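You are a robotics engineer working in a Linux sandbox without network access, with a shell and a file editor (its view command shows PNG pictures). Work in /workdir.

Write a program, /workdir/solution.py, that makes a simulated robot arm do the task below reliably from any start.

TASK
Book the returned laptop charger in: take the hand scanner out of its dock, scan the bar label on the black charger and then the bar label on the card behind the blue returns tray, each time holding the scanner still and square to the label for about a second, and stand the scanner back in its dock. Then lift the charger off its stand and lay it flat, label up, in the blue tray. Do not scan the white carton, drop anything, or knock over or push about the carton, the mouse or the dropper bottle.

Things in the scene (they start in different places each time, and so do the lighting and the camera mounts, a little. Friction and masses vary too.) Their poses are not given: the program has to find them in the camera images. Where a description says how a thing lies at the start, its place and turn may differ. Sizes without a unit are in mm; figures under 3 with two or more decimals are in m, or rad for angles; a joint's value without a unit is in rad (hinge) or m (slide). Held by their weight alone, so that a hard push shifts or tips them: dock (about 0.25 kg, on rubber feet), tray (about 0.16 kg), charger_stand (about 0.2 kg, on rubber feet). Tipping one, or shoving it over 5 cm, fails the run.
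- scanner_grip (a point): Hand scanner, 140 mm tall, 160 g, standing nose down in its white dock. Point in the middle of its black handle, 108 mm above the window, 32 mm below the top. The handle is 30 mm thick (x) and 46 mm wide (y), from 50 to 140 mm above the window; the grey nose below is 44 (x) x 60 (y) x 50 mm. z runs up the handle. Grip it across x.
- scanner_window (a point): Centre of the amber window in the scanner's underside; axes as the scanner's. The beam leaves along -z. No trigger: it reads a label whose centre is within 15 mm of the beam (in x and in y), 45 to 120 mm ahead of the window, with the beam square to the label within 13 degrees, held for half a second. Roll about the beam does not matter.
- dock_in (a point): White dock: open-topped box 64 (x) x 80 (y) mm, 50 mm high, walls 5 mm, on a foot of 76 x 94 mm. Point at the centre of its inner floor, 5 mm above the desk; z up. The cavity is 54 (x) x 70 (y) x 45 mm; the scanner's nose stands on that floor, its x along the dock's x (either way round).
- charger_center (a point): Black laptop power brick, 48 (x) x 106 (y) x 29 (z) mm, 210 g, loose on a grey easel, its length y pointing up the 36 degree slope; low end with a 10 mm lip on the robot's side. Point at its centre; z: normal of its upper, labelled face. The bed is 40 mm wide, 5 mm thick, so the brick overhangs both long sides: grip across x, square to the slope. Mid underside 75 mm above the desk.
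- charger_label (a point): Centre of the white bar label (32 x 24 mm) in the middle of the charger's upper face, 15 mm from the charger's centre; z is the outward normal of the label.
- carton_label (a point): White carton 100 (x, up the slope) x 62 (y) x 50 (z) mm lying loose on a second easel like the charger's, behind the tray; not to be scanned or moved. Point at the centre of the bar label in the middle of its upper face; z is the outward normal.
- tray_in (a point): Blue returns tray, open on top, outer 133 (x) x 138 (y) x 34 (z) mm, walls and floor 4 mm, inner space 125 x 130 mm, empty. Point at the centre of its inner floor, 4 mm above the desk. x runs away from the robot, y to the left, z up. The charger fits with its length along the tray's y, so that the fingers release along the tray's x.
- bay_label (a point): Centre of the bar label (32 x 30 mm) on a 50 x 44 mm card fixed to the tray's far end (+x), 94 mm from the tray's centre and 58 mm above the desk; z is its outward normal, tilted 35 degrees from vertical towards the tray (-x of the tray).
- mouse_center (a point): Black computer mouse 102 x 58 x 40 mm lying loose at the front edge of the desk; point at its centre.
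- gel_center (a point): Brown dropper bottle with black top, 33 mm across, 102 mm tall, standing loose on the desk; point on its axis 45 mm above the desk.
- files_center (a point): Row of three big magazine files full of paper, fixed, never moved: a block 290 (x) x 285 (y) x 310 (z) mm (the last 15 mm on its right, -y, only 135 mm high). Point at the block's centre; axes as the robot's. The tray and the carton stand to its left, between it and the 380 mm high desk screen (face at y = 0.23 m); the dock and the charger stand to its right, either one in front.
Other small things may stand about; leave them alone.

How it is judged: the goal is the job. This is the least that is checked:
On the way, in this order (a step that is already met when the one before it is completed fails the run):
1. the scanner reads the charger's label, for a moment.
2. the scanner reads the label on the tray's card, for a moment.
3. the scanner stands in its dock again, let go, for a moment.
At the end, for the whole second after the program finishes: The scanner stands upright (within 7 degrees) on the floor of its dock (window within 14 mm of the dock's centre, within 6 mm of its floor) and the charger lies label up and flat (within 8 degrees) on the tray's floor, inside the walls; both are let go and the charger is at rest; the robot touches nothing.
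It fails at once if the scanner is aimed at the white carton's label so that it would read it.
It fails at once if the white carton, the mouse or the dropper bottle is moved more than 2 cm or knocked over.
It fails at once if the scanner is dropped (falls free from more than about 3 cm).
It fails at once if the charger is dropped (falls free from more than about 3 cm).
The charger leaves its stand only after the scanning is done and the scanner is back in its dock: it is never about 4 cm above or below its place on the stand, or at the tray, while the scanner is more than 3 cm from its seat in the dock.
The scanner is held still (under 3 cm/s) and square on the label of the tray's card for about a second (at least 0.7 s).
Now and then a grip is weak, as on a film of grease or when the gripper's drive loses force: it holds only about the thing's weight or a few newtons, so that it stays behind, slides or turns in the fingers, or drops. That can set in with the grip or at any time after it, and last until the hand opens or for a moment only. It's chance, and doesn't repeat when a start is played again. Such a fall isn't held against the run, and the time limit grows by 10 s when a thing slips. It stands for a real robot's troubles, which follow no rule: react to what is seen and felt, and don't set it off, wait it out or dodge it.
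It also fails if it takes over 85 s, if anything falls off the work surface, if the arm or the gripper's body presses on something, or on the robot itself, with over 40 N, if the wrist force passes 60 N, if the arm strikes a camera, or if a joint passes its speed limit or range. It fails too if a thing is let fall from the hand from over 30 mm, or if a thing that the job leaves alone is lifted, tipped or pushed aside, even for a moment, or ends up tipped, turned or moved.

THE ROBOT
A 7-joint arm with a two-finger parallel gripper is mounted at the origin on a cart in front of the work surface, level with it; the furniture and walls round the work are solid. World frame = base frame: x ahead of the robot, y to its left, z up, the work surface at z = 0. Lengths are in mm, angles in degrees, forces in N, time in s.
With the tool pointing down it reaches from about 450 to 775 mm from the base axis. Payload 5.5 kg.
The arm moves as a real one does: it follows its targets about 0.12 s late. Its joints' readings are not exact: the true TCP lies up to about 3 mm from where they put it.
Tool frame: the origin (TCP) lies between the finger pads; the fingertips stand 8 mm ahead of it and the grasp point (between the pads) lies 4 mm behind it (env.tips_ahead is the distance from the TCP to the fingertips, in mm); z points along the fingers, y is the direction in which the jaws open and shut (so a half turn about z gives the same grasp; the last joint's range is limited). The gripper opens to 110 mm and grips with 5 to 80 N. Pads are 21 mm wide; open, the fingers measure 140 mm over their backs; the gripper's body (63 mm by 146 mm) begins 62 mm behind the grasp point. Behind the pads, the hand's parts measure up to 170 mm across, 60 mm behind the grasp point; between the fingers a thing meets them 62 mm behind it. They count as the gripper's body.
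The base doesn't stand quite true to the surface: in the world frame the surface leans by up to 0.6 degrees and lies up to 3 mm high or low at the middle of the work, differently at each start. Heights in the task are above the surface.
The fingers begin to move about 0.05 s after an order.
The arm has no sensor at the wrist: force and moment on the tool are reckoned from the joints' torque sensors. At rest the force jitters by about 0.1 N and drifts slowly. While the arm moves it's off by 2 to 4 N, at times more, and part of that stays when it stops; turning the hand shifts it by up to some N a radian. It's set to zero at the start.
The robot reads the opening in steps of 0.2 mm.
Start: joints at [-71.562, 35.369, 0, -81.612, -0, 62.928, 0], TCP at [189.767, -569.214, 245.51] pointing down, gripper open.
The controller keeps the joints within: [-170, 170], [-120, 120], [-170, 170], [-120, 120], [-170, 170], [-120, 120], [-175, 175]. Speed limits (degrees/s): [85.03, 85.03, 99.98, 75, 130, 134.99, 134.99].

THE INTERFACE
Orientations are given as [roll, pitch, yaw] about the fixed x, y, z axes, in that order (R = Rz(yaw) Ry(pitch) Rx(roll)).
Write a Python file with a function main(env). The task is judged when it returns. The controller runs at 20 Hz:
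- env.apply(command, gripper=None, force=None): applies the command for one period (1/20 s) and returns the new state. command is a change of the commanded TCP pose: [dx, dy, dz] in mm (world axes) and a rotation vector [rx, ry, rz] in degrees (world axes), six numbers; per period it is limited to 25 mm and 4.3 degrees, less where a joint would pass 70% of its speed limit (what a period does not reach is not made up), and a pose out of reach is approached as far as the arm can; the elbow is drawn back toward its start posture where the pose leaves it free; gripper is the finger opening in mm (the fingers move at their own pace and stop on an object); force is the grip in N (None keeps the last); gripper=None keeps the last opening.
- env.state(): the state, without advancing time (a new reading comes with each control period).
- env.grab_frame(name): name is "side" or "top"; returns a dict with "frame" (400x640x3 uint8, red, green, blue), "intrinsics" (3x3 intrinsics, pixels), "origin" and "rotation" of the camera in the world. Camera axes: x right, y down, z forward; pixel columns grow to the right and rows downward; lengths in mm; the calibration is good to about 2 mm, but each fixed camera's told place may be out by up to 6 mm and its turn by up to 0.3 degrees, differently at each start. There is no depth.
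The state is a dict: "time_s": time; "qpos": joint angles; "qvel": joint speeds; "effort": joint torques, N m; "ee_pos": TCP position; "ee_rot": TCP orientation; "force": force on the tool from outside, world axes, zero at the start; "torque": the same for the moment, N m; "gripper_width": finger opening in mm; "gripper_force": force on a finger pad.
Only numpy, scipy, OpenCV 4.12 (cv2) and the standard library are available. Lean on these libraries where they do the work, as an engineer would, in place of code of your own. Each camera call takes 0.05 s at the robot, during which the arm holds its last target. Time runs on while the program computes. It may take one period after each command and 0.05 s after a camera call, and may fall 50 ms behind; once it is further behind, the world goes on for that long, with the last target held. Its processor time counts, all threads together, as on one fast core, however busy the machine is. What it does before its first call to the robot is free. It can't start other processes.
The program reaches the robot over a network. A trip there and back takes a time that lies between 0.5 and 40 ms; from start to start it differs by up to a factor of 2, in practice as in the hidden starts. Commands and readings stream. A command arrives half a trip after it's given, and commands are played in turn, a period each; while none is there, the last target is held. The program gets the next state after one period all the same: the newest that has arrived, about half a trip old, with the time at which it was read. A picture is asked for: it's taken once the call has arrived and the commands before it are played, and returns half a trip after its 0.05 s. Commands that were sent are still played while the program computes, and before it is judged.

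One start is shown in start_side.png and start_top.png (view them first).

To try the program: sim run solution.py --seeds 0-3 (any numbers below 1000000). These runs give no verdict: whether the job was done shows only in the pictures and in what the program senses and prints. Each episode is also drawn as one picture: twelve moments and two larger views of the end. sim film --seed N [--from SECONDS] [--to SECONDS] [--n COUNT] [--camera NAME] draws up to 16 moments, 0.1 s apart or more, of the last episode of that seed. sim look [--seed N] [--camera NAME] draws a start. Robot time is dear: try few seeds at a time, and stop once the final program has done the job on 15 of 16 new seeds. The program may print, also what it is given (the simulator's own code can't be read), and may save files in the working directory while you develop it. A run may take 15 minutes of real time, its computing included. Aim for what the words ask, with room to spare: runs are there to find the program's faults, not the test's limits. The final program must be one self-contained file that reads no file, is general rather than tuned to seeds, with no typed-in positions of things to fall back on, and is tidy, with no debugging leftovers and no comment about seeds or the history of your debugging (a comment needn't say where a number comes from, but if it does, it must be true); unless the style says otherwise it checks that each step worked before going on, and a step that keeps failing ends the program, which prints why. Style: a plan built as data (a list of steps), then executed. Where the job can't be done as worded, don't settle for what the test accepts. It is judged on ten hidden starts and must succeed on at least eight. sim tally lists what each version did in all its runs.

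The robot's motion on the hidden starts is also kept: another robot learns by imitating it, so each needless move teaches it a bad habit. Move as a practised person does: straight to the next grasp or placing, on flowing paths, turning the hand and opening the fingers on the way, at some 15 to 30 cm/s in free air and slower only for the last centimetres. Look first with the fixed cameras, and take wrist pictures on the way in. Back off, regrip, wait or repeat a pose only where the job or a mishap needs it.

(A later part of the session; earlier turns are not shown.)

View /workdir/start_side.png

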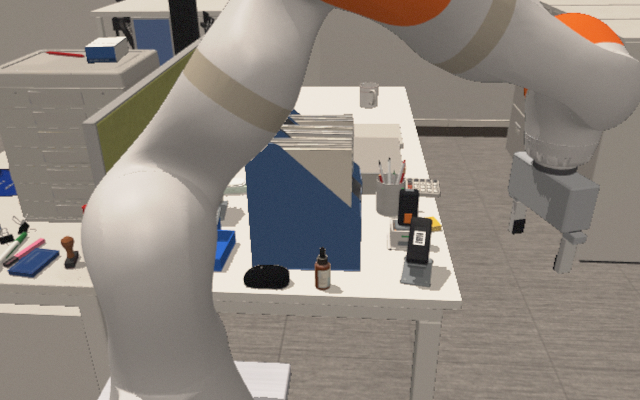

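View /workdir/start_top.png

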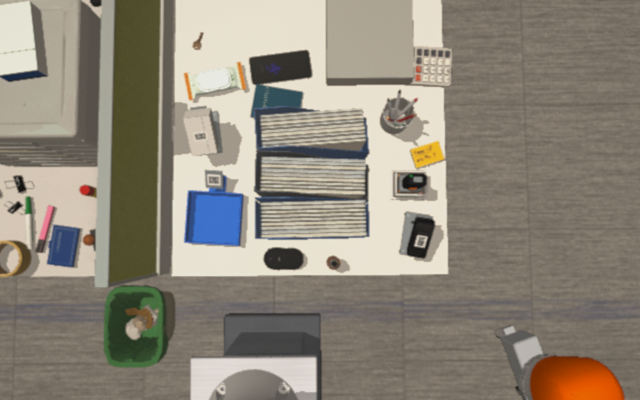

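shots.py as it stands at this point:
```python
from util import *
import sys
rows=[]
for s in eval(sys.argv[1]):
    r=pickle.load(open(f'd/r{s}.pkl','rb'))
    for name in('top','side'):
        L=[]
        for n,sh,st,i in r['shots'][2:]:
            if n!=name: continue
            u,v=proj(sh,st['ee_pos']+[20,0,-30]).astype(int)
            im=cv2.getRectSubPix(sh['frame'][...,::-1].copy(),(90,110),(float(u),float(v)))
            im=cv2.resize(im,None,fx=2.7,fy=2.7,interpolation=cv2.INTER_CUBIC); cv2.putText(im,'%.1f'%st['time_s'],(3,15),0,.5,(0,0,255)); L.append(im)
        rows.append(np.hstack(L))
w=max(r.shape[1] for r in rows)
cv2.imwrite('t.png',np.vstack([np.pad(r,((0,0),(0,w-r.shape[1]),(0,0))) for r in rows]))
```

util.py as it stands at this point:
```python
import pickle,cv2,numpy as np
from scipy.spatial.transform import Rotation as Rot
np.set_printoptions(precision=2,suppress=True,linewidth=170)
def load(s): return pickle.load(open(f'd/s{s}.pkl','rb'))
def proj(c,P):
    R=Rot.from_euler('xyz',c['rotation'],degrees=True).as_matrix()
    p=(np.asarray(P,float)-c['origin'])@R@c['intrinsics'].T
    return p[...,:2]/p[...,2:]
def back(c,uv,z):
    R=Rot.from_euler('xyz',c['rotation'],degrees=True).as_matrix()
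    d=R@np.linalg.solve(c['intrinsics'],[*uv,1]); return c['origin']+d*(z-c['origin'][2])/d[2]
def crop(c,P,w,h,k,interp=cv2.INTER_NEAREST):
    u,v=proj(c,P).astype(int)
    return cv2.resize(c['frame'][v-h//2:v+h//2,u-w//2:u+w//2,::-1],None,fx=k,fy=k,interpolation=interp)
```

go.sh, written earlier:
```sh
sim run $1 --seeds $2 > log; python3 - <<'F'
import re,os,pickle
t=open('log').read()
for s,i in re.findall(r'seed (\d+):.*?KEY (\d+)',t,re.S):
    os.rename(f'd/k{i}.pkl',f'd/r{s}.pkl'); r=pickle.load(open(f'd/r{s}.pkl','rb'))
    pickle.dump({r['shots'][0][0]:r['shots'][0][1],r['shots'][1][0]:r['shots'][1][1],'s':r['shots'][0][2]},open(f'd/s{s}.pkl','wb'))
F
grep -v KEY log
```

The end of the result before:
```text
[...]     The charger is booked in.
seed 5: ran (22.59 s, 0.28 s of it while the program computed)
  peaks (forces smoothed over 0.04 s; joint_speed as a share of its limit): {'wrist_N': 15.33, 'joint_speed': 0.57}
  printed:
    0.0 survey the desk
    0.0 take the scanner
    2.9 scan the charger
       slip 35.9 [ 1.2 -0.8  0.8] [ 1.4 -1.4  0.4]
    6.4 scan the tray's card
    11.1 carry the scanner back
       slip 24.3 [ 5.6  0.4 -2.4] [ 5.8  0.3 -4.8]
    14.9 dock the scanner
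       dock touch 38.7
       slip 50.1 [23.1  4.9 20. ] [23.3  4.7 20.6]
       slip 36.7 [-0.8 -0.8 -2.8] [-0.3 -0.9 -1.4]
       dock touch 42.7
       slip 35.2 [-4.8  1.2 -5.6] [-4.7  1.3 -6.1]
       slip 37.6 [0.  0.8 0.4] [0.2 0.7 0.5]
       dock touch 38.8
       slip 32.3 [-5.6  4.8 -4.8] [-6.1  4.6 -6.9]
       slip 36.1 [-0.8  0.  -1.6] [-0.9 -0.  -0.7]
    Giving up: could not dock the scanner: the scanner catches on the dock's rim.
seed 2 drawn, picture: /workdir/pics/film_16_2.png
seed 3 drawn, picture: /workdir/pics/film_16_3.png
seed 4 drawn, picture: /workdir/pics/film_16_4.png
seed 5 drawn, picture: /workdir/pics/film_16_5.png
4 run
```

```bash
cd /workdir; python3 shots.py 3,4,5; python3 - <<'E'
from util import *
for s,a,b in ((3,15.3,16.3),(5,14.8,16)):
  r=pickle.load(open(f'd/r{s}.pkl','rb')); p=r['shots'][0][2]['ee_pos'].copy()
  for c,g,f,s in r['log']:
    p+=c[:3]; t=s['time_s']
    if a<t<b: print('%.2f'%t,p,s['ee_pos']-p,s['force'],s['torque'],round(s['gripper_width'],1),round(s['gripper_force'],1))
for s in (0,1,2,3,4,5):
  r=pickle.load(open(f'd/r{s}.pkl','rb'))
  print(s,[(round(x[3]['time_s'],1),round(x[3]['gripper_width'],1),round(x[3]['gripper_force'],1)) for x in r['log'][60:290:12]])
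E
```

View /workdir/t.png

```text
15.35 [ 576.71 -381.67  152.01] [-0.05  0.02 10.67] [ 0.28 -1.52 -3.21] [-0.79  0.03 -0.03] 30.0 10.0
15.40 [ 576.71 -381.67  147.64] [-0.06  0.01 10.22] [ 0.5  -2.04 -3.14] [-0.83  0.03 -0.06] 30.0 10.0
15.45 [ 576.71 -381.67  143.26] [-0.04  0.01 10.05] [ 0.57 -2.38 -3.2 ] [-0.86  0.03 -0.08] 30.0 10.0
15.50 [ 576.71 -381.67  138.89] [-0.03  0.01  9.99] [ 0.77 -0.68 -3.44] [-0.82  0.03 -0.06] 30.0 10.0
15.55 [ 576.71 -381.67  134.51] [-0.03 -0.    9.98] [-0.02 -1.58 -2.93] [-0.81  0.06 -0.02] 30.0 10.0
15.60 [ 576.71 -381.67  130.13] [-0.02 -0.01  9.98] [-0.6  -0.21 -1.7 ] [-0.68  0.07  0.03] 30.0 10.0
15.65 [ 576.71 -381.67  125.76] [-0.02 -0.01  9.96] [ 1.   -0.56 -1.16] [-0.67 -0.   -0.06] 30.0 10.0
15.70 [ 576.71 -381.67  121.38] [-0.02 -0.    9.96] [ 2.04 -1.53 -2.94] [-0.81 -0.04 -0.15] 30.0 10.0
15.75 [ 576.71 -381.67  117.01] [-0.03 -0.01  9.97] [ 2.01 -0.91 -2.36] [-0.76 -0.04 -0.13] 30.0 10.0
15.80 [ 576.71 -381.67  112.63] [-0.02 -0.    9.96] [ 1.04 -2.13 -0.85] [-0.71 -0.04 -0.09] 30.0 10.0
15.85 [ 576.71 -381.67  108.5 ] [-0.03  0.    9.72] [ 0.2  -1.41 -2.93] [-0.82  0.04 -0.03] 30.0 10.0
15.90 [ 576.71 -381.67  106.02] [-0.04 -0.    7.9 ] [-1.02 -1.69 -2.4 ] [-0.78  0.07  0.03] 30.0 10.0
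15.95 [ 576.71 -381.67  104.71] [-0.08  0.04  5.45] [-3.79 -3.59 15.01] [0.04 0.44 0.16] 30.0 10.0
16.00 [ 576.63 -381.64  110.16] [ 0.11 -0.27 -2.08] [-2.03 -6.05 16.39] [-0.09  0.38  0.12] 30.0 10.0
16.05 [ 576.63 -381.64  110.16] [ 0.06 -0.28 -2.05] [ 0.62 -3.24 -0.62] [-0.84 -0.1  -0.07] 29.8 35.0
16.10 [ 576.63 -381.64  110.16] [ 0.01 -0.08 -1.24] [ 0.13 -1.64 -1.22] [-0.71  0.06 -0.04] 36.8 0.0
16.15 [ 576.63 -381.64  110.16] [ 0.02 -0.04 -0.52] [-0.35 -1.99 -0.9 ] [-0.71  0.07 -0.  ] 52.3 0.0
16.20 [ 576.63 -381.64  110.16] [ 0.02 -0.02 -0.19] [-0.23 -1.93 -0.99] [-0.71  0.06 -0.  ] 61.2 0.0
16.25 [ 576.63 -381.64  111.6 ] [ 0.   -0.02 -1.49] [-0.38 -1.88 -1.17] [-0.7   0.07 -0.01] 64.4 0.0
14.85 [ 589.25 -400.84  194.85] [-0.26  0.08  3.32] [ 1.08 -2.1  -1.07] [-1.58  0.03  0.38] 29.8 35.0
14.90 [ 589.25 -400.84  194.85] [-0.18  0.09  1.25] [ 1.41 -2.47 -0.78] [-1.62 -0.14  0.42] 29.8 35.0
15.07 [ 589.25 -400.84  193.44] [-0.04  0.01  1.34] [ 0.56 -3.26  0.99] [-1.75  0.14  0.51] 30.0 10.0
15.12 [ 589.25 -400.84  190.55] [-0.   -0.01  3.82] [-0.09 -3.09  1.36] [-1.83  0.27  0.57] 30.0 10.0
15.17 [ 589.25 -400.84  185.27] [ 0.04 -0.04  7.8 ] [ 0.77 -2.73  1.78] [-1.61 -0.01  0.46] 30.0 10.0
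15.22 [ 589.25 -400.84  177.87] [ 0.08 -0.08 12.37] [-0.11 -3.22  1.7 ] [-1.76  0.16  0.53] 30.0 10.0
15.27 [ 589.25 -400.84  170.82] [ 0.1 -0.1 14.7] [ 1.23 -2.11  0.85] [-1.39 -0.29  0.35] 30.0 10.0
15.32 [ 589.25 -400.84  165.81] [ 0.1  -0.09 13.59] [ 2.15 -2.94 -1.17] [-1.73 -0.74  0.5 ] 30.0 10.0
15.37 [ 589.25 -400.84  161.44] [ 0.02 -0.04 11.75] [ 2.22 -3.07 -1.59] [-1.8  -0.61  0.53] 30.0 10.0
15.42 [ 589.25 -400.84  157.06] [-0.03  0.   10.66] [ 1.93 -3.02 -1.87] [-1.78 -0.62  0.53] 30.0 10.0
15.47 [ 589.25 -400.84  152.68] [-0.02 -0.02 10.23] [ 0.66 -2.39 -0.77] [-1.62 -0.15  0.44] 30.0 10.0
15.52 [ 589.25 -400.84  148.31] [-0.02 -0.01 10.06] [ 1.32 -3.59 -0.54] [-1.96 -0.39  0.61] 30.0 10.0
15.57 [ 589.25 -400.84  143.93] [-0.01 -0.01 10.  ] [ 2.38 -3.28 -1.72] [-1.87 -0.86  0.6 ] 30.0 10.0
15.62 [ 589.25 -400.84  139.56] [-0.02 -0.02  9.97] [ 1.12 -2.07 -0.93] [-1.56 -0.3   0.41] 30.0 10.0
15.67 [ 589.25 -400.84  135.18] [ 0.07 -0.2  10.42] [ 2.08 -8.91 16.26] [-1.48 -0.33  0.66] 30.0 10.0
15.72 [ 589.31 -401.04  145.59] [ 0.1  -0.09 -3.97] [ 2.92 -4.57  2.69] [-1.43 -0.74  0.4 ] 30.0 10.0
15.77 [ 589.31 -401.04  146.99] [-0.23  0.27 -6.44] [ 1.13 -2.85 -5.52] [-1.94 -0.33  0.55] 29.8 35.0
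15.82 [ 589.3  -401.02  149.54] [-0.19  0.18 -6.39] [ 1.36 -2.72 -1.33] [-1.61 -0.55  0.44] 29.8 35.0
15.87 [ 589.3  -401.    154.49] [-0.06  0.03 -8.44] [ 1.37 -2.13 -1.21] [-1.45 -0.41  0.35] 29.8 35.0
15.92 [ 589.29 -400.98  161.36] [ -0.05   0.01 -12.05] [ 0.24 -2.84 -2.9 ] [-1.71 -0.17  0.46] 29.8 35.0
15.97 [ 589.28 -400.94  170.22] [ -0.08   0.01 -16.29] [ 2.09 -3.74 -3.17] [-1.98 -0.72  0.6 ] 29.8 35.0
0 [(3.5, 30.0, 24.7), (4.2, 30.0, 24.7), (4.8, 30.0, 24.7), (5.4, 30.0, 24.7), (6.0, 30.0, 24.7), (6.7, 30.0, 24.7), (7.3, 30.0, 24.7), (7.9, 30.0, 24.7), (8.5, 30.0, 24.7), (9.1, 30.0, 24.7), (9.7, 30.0, 24.7), (10.3, 30.0, 24.7), (11.0, 30.0, 24.7), (11.6, 30.0, 24.7), (12.2, 30.0, 24.7), (12.8, 30.0, 24.7), (13.4, 30.0, 24.7), (14.0, 30.0, 24.7), (14.6, 30.0, 24.7), (15.3, 30.0, 24.7)]
1 [(3.7, 30.2, 24.7), (4.3, 30.2, 24.7), (5.0, 30.2, 24.7), (5.6, 30.2, 24.7), (6.2, 30.2, 24.7), (6.8, 30.2, 24.7), (7.4, 30.2, 24.7), (8.0, 30.2, 24.7), (8.6, 30.2, 24.7), (9.3, 30.2, 24.7), (9.9, 30.2, 24.7), (10.5, 30.2, 24.7), (11.1, 30.2, 24.7), (11.7, 30.2, 24.7), (12.3, 30.2, 24.7), (12.9, 30.2, 24.7), (13.6, 30.2, 24.7), (14.2, 30.2, 24.7), (14.8, 30.2, 24.7), (15.4, 67.8, 0.0)]
2 [(3.4, 30.0, 34.8), (4.0, 30.0, 34.8), (4.6, 30.0, 34.8), (5.2, 30.0, 34.8), (5.8, 30.0, 34.8), (6.5, 30.0, 34.8), (7.1, 30.0, 34.8), (7.7, 30.0, 34.8), (8.3, 30.0, 34.8), (8.9, 30.0, 34.8), (9.5, 30.0, 34.8), (10.1, 30.0, 34.8), (10.7, 30.0, 34.8), (11.3, 30.0, 34.8), (11.9, 30.0, 34.8), (12.5, 30.0, 34.8), (13.1, 30.0, 34.8), (13.7, 30.0, 34.8), (14.3, 30.0, 34.8), (15.0, 30.0, 9.9)]
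3 [(3.4, 30.0, 25.4), (4.0, 30.0, 25.4), (4.5, 30.0, 25.4), (5.2, 30.0, 25.4), (5.9, 30.0, 25.4), (6.5, 30.0, 25.4), (7.1, 30.0, 25.4), (7.7, 29.8, 35.0), (8.3, 29.8, 35.0), (8.9, 29.8, 35.0), (9.5, 29.8, 35.0), (10.1, 29.8, 35.0), (10.7, 29.8, 35.0), (11.3, 29.8, 35.0), (11.9, 29.8, 35.0), (12.5, 29.8, 35.0), (13.1, 29.8, 35.0), (13.7, 29.8, 35.0), (14.3, 29.8, 35.0), (15.1, 30.0, 10.0)]
4 [(3.4, 30.0, 29.3), (4.0, 30.0, 29.3), (4.6, 30.0, 29.3), (5.2, 29.8, 29.3), (5.8, 29.8, 29.3), (6.5, 29.8, 29.3), (7.1, 29.8, 29.3), (7.7, 29.8, 35.0), (8.3, 29.8, 35.0), (8.9, 29.8, 35.0), (9.5, 29.8, 35.0), (10.1, 29.8, 35.0), (10.7, 29.8, 35.0), (11.3, 29.8, 35.0), (11.9, 29.8, 35.0), (12.5, 29.8, 35.0), (13.1, 29.8, 35.0), (13.7, 29.8, 35.0), (14.3, 29.8, 35.0), (15.1, 29.8, 35.0)]
5 [(3.4, 29.8, 35.0), (4.0, 29.8, 35.0), (4.6, 29.8, 35.0), (5.2, 29.8, 35.0), (5.8, 29.8, 35.0), (6.4, 29.8, 35.0), (7.1, 29.8, 35.0), (7.7, 29.8, 35.0), (8.3, 29.8, 35.0), (8.9, 29.8, 35.0), (9.5, 29.8, 35.0), (10.1, 29.8, 35.0), (10.7, 29.8, 35.0), (11.3, 29.8, 35.0), (11.9, 29.8, 35.0), (12.5, 29.8, 35.0), (13.1, 29.8, 35.0), (13.7, 29.8, 35.0), (14.3, 29.8, 35.0), (14.9, 29.8, 35.0)]
```

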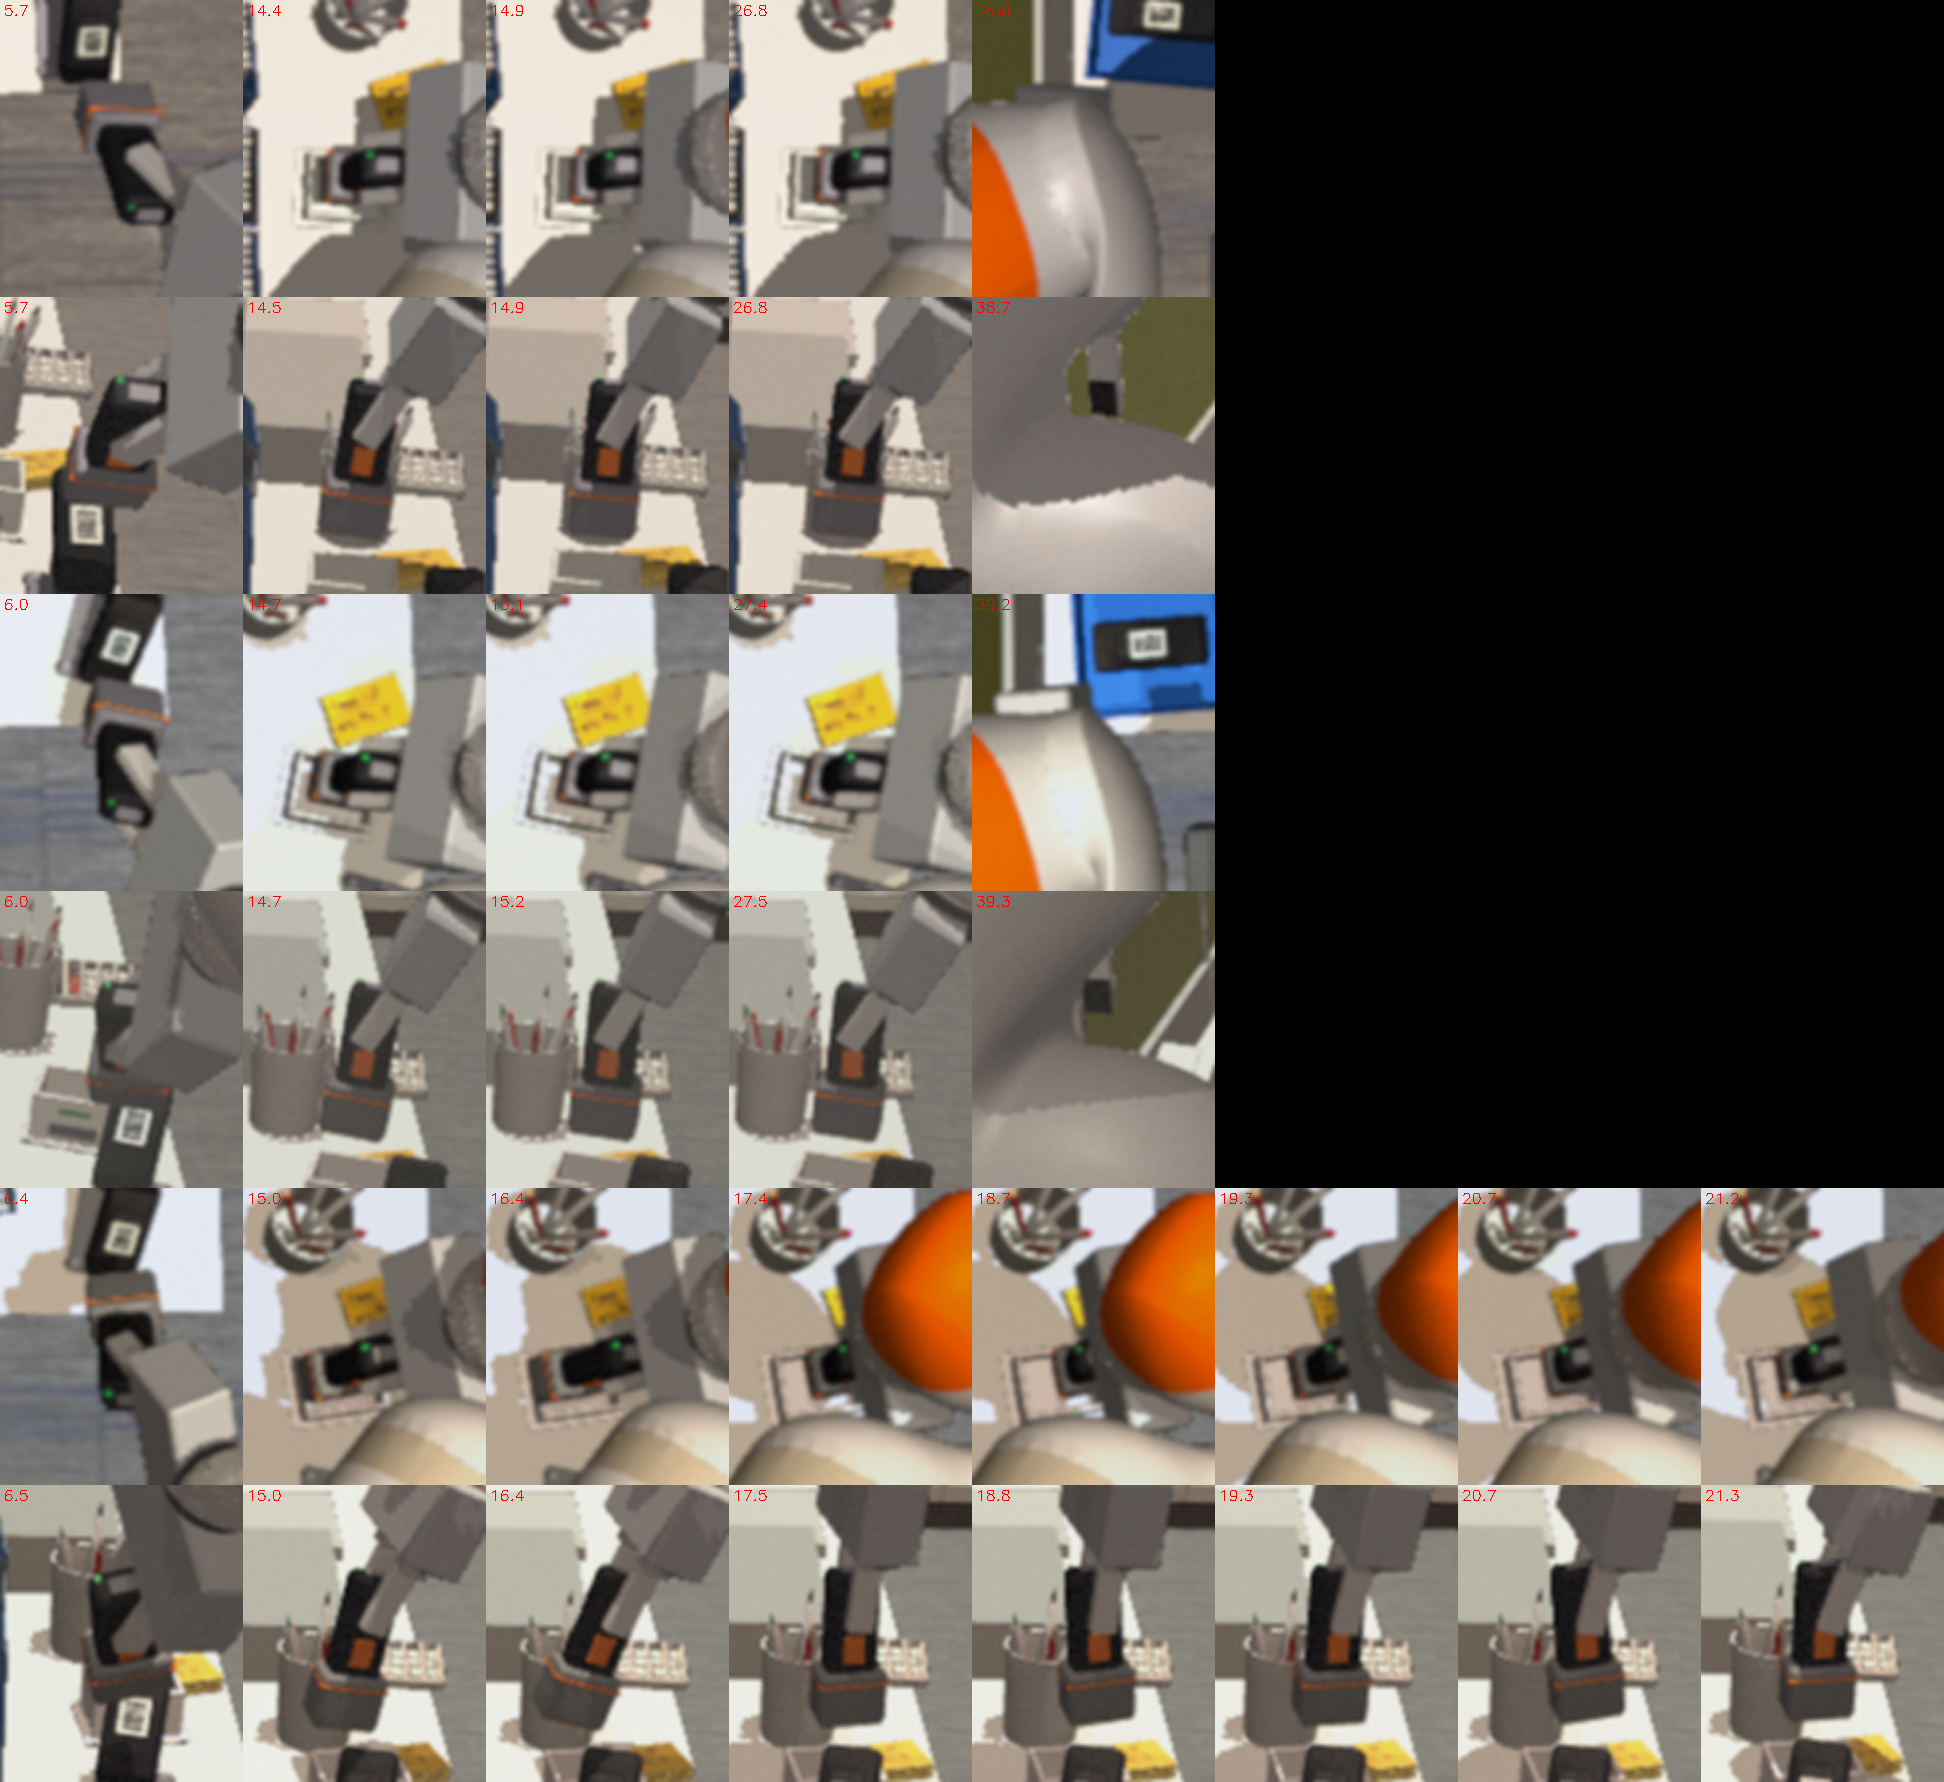

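```bash
cd /workdir; python3 - <<'E'
from util import *
for s in (2,3,4,5):
  r=pickle.load(open(f'd/r{s}.pkl','rb')); print('seed',s); last=None; F=[]
  for c,g,f,x in r['log']:
    k=(round(x['gripper_width'],1),round(x['gripper_force']))
    if last is None or (k!=last and k[1]>0): print('  %.2f'%x['time_s'],k,f,x['ee_pos'],x['force'])
    last=k; F.append([x['time_s'],*x['force']])
  F=np.array(F); d=np.linalg.norm(np.diff(F[:,1:],axis=0),axis=1); print('jumps',[(round(t,1),round(v,1)) for t,v in zip(F[1:,0],d) if v>3.5])
E
sim film --seed 5 --from 6.3 --to 15 --n 16 --camera top; sim tally
```

```text
seed 2
  0.38 (110.6, 0) None [ 189.81 -569.19  245.5 ] [-0.45 -0.12  0.17]
  2.73 (30.0, 35) 35.0 [ 587.73 -404.16  108.27] [-0.59 -0.87 -0.06]
  14.51 (30.0, 10) 10.0 [ 587.67 -404.16  196.15] [-0.58 -1.17 -1.81]
  15.81 (29.8, 35) 35.0 [ 587.86 -404.17  107.54] [-2.79 -0.85  8.05]
  19.51 (46.9, 35) 35.0 [ 425.33 -413.02   86.89] [-0.96  2.14  3.06]
  23.61 (46.9, 10) 10.0 [449.02  84.51  65.84] [-2.78  2.05 -3.75]
  24.41 (46.9, 35) 35.0 [449.09  84.44  20.08] [-1.98  0.04 -2.06]
jumps [(np.float64(15.7), np.float64(20.9)), (np.float64(15.8), np.float64(10.7)), (np.float64(15.9), np.float64(8.4)), (np.float64(19.7), np.float64(4.7)), (np.float64(24.3), np.float64(15.7)), (np.float64(24.4), np.float64(6.3)), (np.float64(24.4), np.float64(22.0))]
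seed 3
  0.35 (110.6, 0) None [ 189.8  -569.19  245.51] [-0.3  -0.04 -0.01]
  2.70 (30.0, 35) 35.0 [ 576.76 -380.81  104.2 ] [-2.38 -0.18 -2.91]
  2.75 (29.8, 35) 35.0 [ 576.76 -380.8   104.15] [-0.51 -1.43 -1.63]
  2.85 (30.0, 35) 35.0 [ 576.71 -380.78  104.51] [ 0.22 -1.31 -3.71]
  2.90 (30.0, 27) 35.0 [ 576.66 -380.74  105.85] [ 0.46 -1.74 -4.23]
  2.95 (30.0, 26) 35.0 [ 576.62 -380.71  108.79] [-0.   -0.93 -6.21]
  3.00 (30.0, 25) 35.0 [ 576.6  -380.69  113.74] [-0.08 -1.8  -6.13]
  7.32 (29.8, 35) 35.0 [ 434.93 -253.4   458.74] [-0.54 -1.52 -3.15]
  15.00 (30.0, 10) 10.0 [ 576.68 -381.66  189.76] [-0.81 -1.35 -2.56]
  16.05 (29.8, 35) 35.0 [ 576.7  -381.92  108.11] [ 0.62 -3.24 -0.62]
  17.65 (29.8, 35) 35.0 [ 576.76 -380.8   104.2 ] [-0.2   0.75 -1.01]
  26.87 (30.0, 10) 10.0 [ 576.72 -380.8   192.11] [ 0.06 -2.14 -2.59]
  28.17 (29.8, 35) 35.0 [ 576.8  -380.83  103.41] [-2.41 -1.64  8.42]
  31.67 (46.9, 35) 35.0 [ 416.22 -453.8    83.51] [-3.03  0.3   1.11]
  35.92 (46.9, 10) 10.0 [475.68 118.09  65.8 ] [-2.65 -1.87 -4.89]
  36.82 (47.2, 10) 10.0 [475.81 118.14  16.01] [-7.56 -2.63 17.78]
  36.92 (46.9, 35) 35.0 [475.82 118.18  14.95] [-3.43 -2.83 -1.45]
jumps [(np.float64(2.2), np.float64(3.5)), (np.float64(3.4), np.float64(3.7)), (np.float64(16.0), np.float64(17.7)), (np.float64(16.0), np.float64(17.4)), (np.float64(25.7), np.float64(3.9)), (np.float64(26.0), np.float64(3.8)), (np.float64(28.1), np.float64(19.3)), (np.float64(28.2), np.float64(9.2)), (np.float64(28.2), np.float64(9.0)), (np.float64(31.8), np.float64(4.6)), (np.float64(36.8), np.float64(21.5)), (np.float64(36.9), np.float64(19.1))]
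seed 4
  0.42 (110.6, 0) None [ 189.81 -569.19  245.51] [-0.12 -0.09  0.05]
  2.77 (30.0, 35) 35.0 [ 588.2  -411.19  110.92] [-4.07  5.44 -0.59]
  3.08 (29.8, 30) 35.0 [ 588.05 -411.05  120.49] [ 0.13  2.68 -4.54]
  3.12 (30.0, 29) 35.0 [ 588.08 -411.07  127.37] [ 0.22  2.45 -3.42]
  4.67 (29.8, 29) 35.0 [ 381.31 -406.19  271.37] [ 1.12  3.01 -4.52]
  7.34 (30.0, 29) 35.0 [ 433.65 -294.1   456.26] [ 1.39  0.31 -3.23]
  7.44 (29.8, 29) 35.0 [ 434.31 -265.26  457.89] [ 1.18 -1.53 -3.43]
  7.49 (29.8, 35) 35.0 [ 434.36 -250.77  458.13] [ 1.   -0.25 -4.42]
  15.22 (30.0, 10) 10.0 [ 588.19 -411.16  199.83] [ 0.75  0.53 -2.02]
  16.52 (29.8, 35) 35.0 [ 588.28 -411.54  111.23] [-1.99 -0.77 11.64]
  18.12 (29.8, 35) 35.0 [ 588.21 -411.17  110.93] [1.16 1.31 0.95]
  27.54 (30.0, 10) 10.0 [ 588.15 -411.17  198.83] [ 0.64  2.25 -0.44]
  28.84 (29.8, 35) 35.0 [ 588.29 -411.19  110.31] [-2.48  1.88 10.61]
  32.54 (46.9, 35) 35.0 [ 441.46 -439.72   90.59] [0.24 2.77 2.91]
  36.79 (46.9, 10) 10.0 [441.8  104.82  64.93] [ 7.45  3.68 -2.72]
  37.59 (46.9, 35) 35.0 [441.95 104.85  19.15] [ 8.21  4.82 -2.72]
jumps [(np.float64(2.8), np.float64(4.5)), (np.float64(2.8), np.float64(4.6)), (np.float64(4.2), np.float64(3.6)), (np.float64(9.0), np.float64(3.7)), (np.float64(15.5), np.float64(3.8)), (np.float64(16.4), np.float64(21.0)), (np.float64(16.5), np.float64(10.0)), (np.float64(16.6), np.float64(11.9)), (np.float64(28.7), np.float64(21.3)), (np.float64(28.8), np.float64(9.9)), (np.float64(28.9), np.float64(11.0)), (np.float64(32.5), np.float64(5.2)), (np.float64(32.7), np.float64(5.8)), (np.float64(37.5), np.float64(13.8)), (np.float64(37.5), np.float64(9.0)), (np.float64(37.6), np.float64(21.9))]
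seed 5
  0.38 (110.6, 0) None [ 189.81 -569.19  245.51] [-0.24  0.01  0.07]
  2.88 (30.0, 35) 35.0 [ 589.24 -400.83  106.88] [-1.51 -2.79  0.01]
  3.08 (29.8, 35) 35.0 [ 589.16 -400.77  108.48] [ 1.03 -2.9  -4.23]
  15.07 (30.0, 10) 10.0 [ 589.21 -400.83  194.78] [ 0.56 -3.26  0.99]
  15.77 (29.8, 35) 35.0 [ 589.08 -400.76  140.54] [ 1.13 -2.85 -5.52]
  17.52 (30.0, 10) 10.0 [ 589.44 -402.04  193.98] [ 1.18 -0.27 -2.74]
  18.17 (29.8, 35) 35.0 [ 592.2  -401.51  144.48] [-1.63  0.37 -0.37]
  19.36 (30.0, 10) 10.0 [ 589.7  -404.03  192.74] [ 0.72 -0.28 -0.59]
  20.06 (29.8, 35) 35.0 [ 586.61 -404.2   138.67] [-0.53 -0.52 -6.45]
jumps [(np.float64(3.5), np.float64(3.6)), (np.float64(11.6), np.float64(3.7)), (np.float64(15.7), np.float64(18.5)), (np.float64(15.7), np.float64(14.3)), (np.float64(15.8), np.float64(8.6)), (np.float64(15.8), np.float64(4.2)), (np.float64(18.1), np.float64(16.6)), (np.float64(18.2), np.float64(14.9)), (np.float64(20.0), np.float64(19.8)), (np.float64(20.0), np.float64(11.2)), (np.float64(20.1), np.float64(13.7)), (np.float64(20.1), np.float64(5.4))]
picture: /workdir/pics/part_0_5.png
version 1, cap.py: 2 runs, on seeds 0-1; peak wrist force 0 N, highest fall 0 mm, largest shift of a thing to be left alone 0 mm
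version 2, cap.py: 8 runs, on seeds 0-7; peak wrist force 0 N, highest fall 0 mm, largest shift of a thing to be left alone 0 mm
version 3, dev.py: 2 runs, on seeds 0-1; peak wrist force 54 N, highest fall 0 mm, largest shift of a thing to be left alone 0 mm
version 4, dev.py: 4 runs, on seeds 2-5; peak wrist force 25 N, highest fall 5 mm, largest shift of a thing to be left alone 0 mm
The program as it stands hasn't run.
```

View /workdir/pics/part_0_5.png

```bash
cd /workdir; mkdir -p old; for s in 3 4 5; do cp d/r$s.pkl old/a$s.pkl; done; sh go.sh dev.py 4-5 | grep -v '^    [0-9]'; python3 - <<'E'
from util import *
for s in (4,5):
  r=pickle.load(open(f'd/r{s}.pkl','rb')); print('seed',s); last=None; F=[]
  for c,g,f,x in r['log']:
    k=(round(x['gripper_force']))
    if last is None or (k!=last and k>0): print('  %.2f'%x['time_s'],k,f,x['ee_pos'],x['force'])
    last=k
E
```

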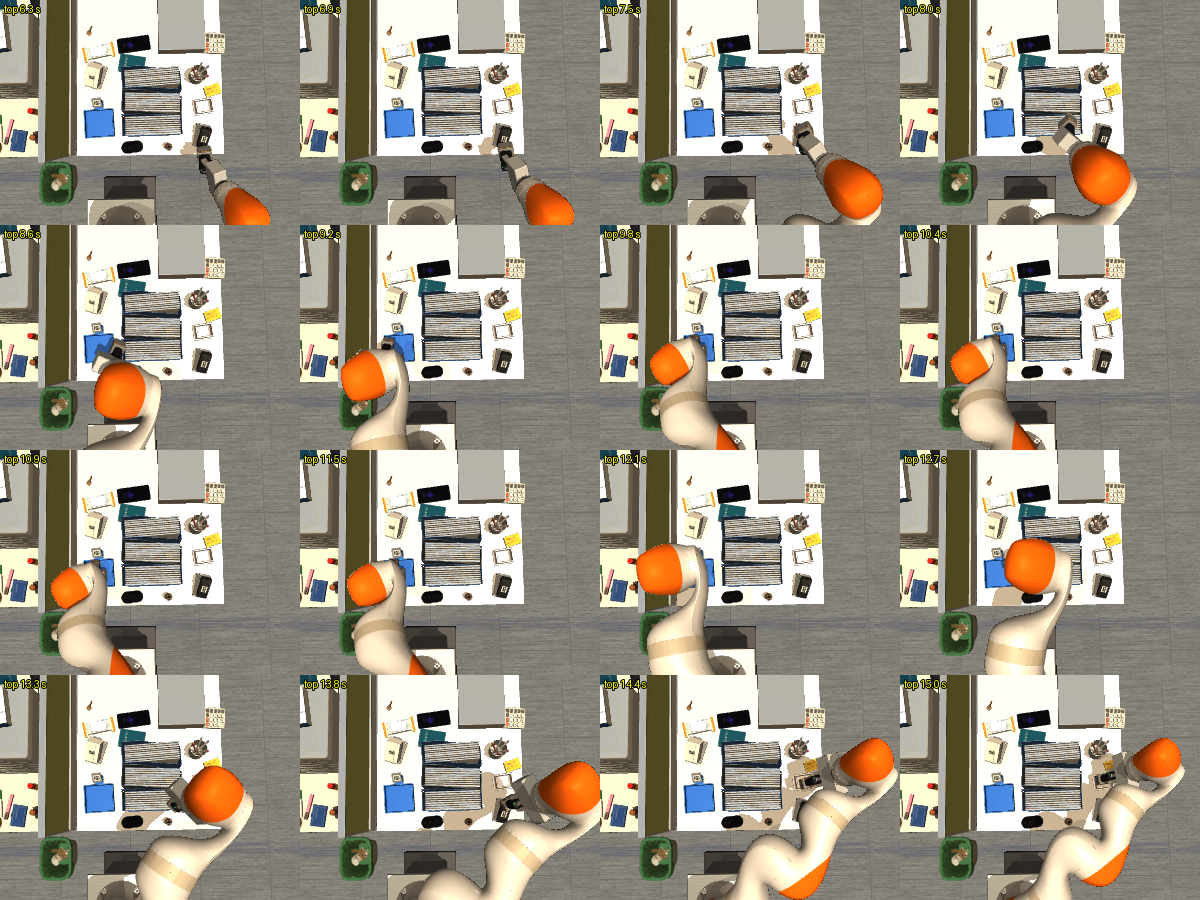

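```text
seed 4: ran (27.69 s, 0.33 s of it while the program computed)
  peaks (forces smoothed over 0.04 s; joint_speed as a share of its limit): {'wrist_N': 26.34, 'joint_speed': 0.58}
  printed:
       slip 23.2 [0.8 0.  2. ] [ 0.7 -0.1  0.4]
       slip 28.7 [0.8 0.  1.6] [ 0.4 -0.2  0.7]
       dock touch 5.9
       tray touch 4.0
       again charger [0.56, 0.84] [441.1 104.1  16.1] [ 1.1 -0.7  0.8 -0.5 -1.4  2.8] {'top': np.float64(0.84375), 'label': np.float64(1.0)}
    The charger is booked in.
seed 5: ran (28.51 s, 0.23 s of it while the program computed)
  peaks (forces smoothed over 0.04 s; joint_speed as a share of its limit): {'wrist_N': 21.54, 'joint_speed': 0.6}
  printed:
       slip 34.1 [ 2.8 -0.8  0. ] [ 1.9 -1.3  0.9]
       slip 36.7 [ 0.  -0.8 -0.4] [ 0.3 -1.   0.4]
       dock touch -0.4
       tray touch 3.9
       again charger [0.5, 0.84] [513.8  98.2  15.9] [-0.1  0.1  0.7 -0.3  1.1  3.1] {'top': np.float64(0.8666666666666667), 'label': np.float64(1.0)}
    The charger is booked in.
seed 4 drawn, picture: /workdir/pics/film_18_4.png
seed 5 drawn, picture: /workdir/pics/film_18_5.png
2 run
seed 4
  0.34 0 None [ 189.81 -569.19  245.51] [-0.1  -0.19 -0.06]
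  2.69 35 35.0 [ 588.2  -411.2   110.94] [-3.82  5.48 -0.71]
  14.76 10 10.0 [ 588.15 -411.18  198.82] [ 0.89  1.61 -0.64]
  15.86 35 35.0 [ 588.34 -411.18  115.61] [-1.85  1.61  4.88]
  19.56 35 35.0 [ 441.46 -439.71   90.59] [0.69 1.74 5.55]
  23.81 10 10.0 [441.8  104.81  64.94] [ 7.45  3.05 -2.52]
  24.61 35 35.0 [441.88 104.82  19.15] [ 8.04  4.2  -2.46]
seed 5
  0.34 0 None [ 189.8  -569.19  245.5 ] [-0.26  0.01  0.17]
  2.84 35 35.0 [ 589.24 -400.84  106.89] [-1.16 -2.7   0.22]
  15.03 10 10.0 [ 589.22 -400.82  194.79] [ 0.17 -2.44  1.41]
  16.33 35 35.0 [ 589.19 -400.9   106.05] [ 0.04 -3.84  8.39]
  20.38 35 35.0 [ 438.11 -389.58   84.98] [-6.79 -1.82  1.93]
  24.53 10 10.0 [513.59  98.13  64.83] [ 1.55 -6.43 -4.07]
  25.33 35 35.0 [513.79  98.13  19.09] [ 2.5  -6.31 -2.42]
```

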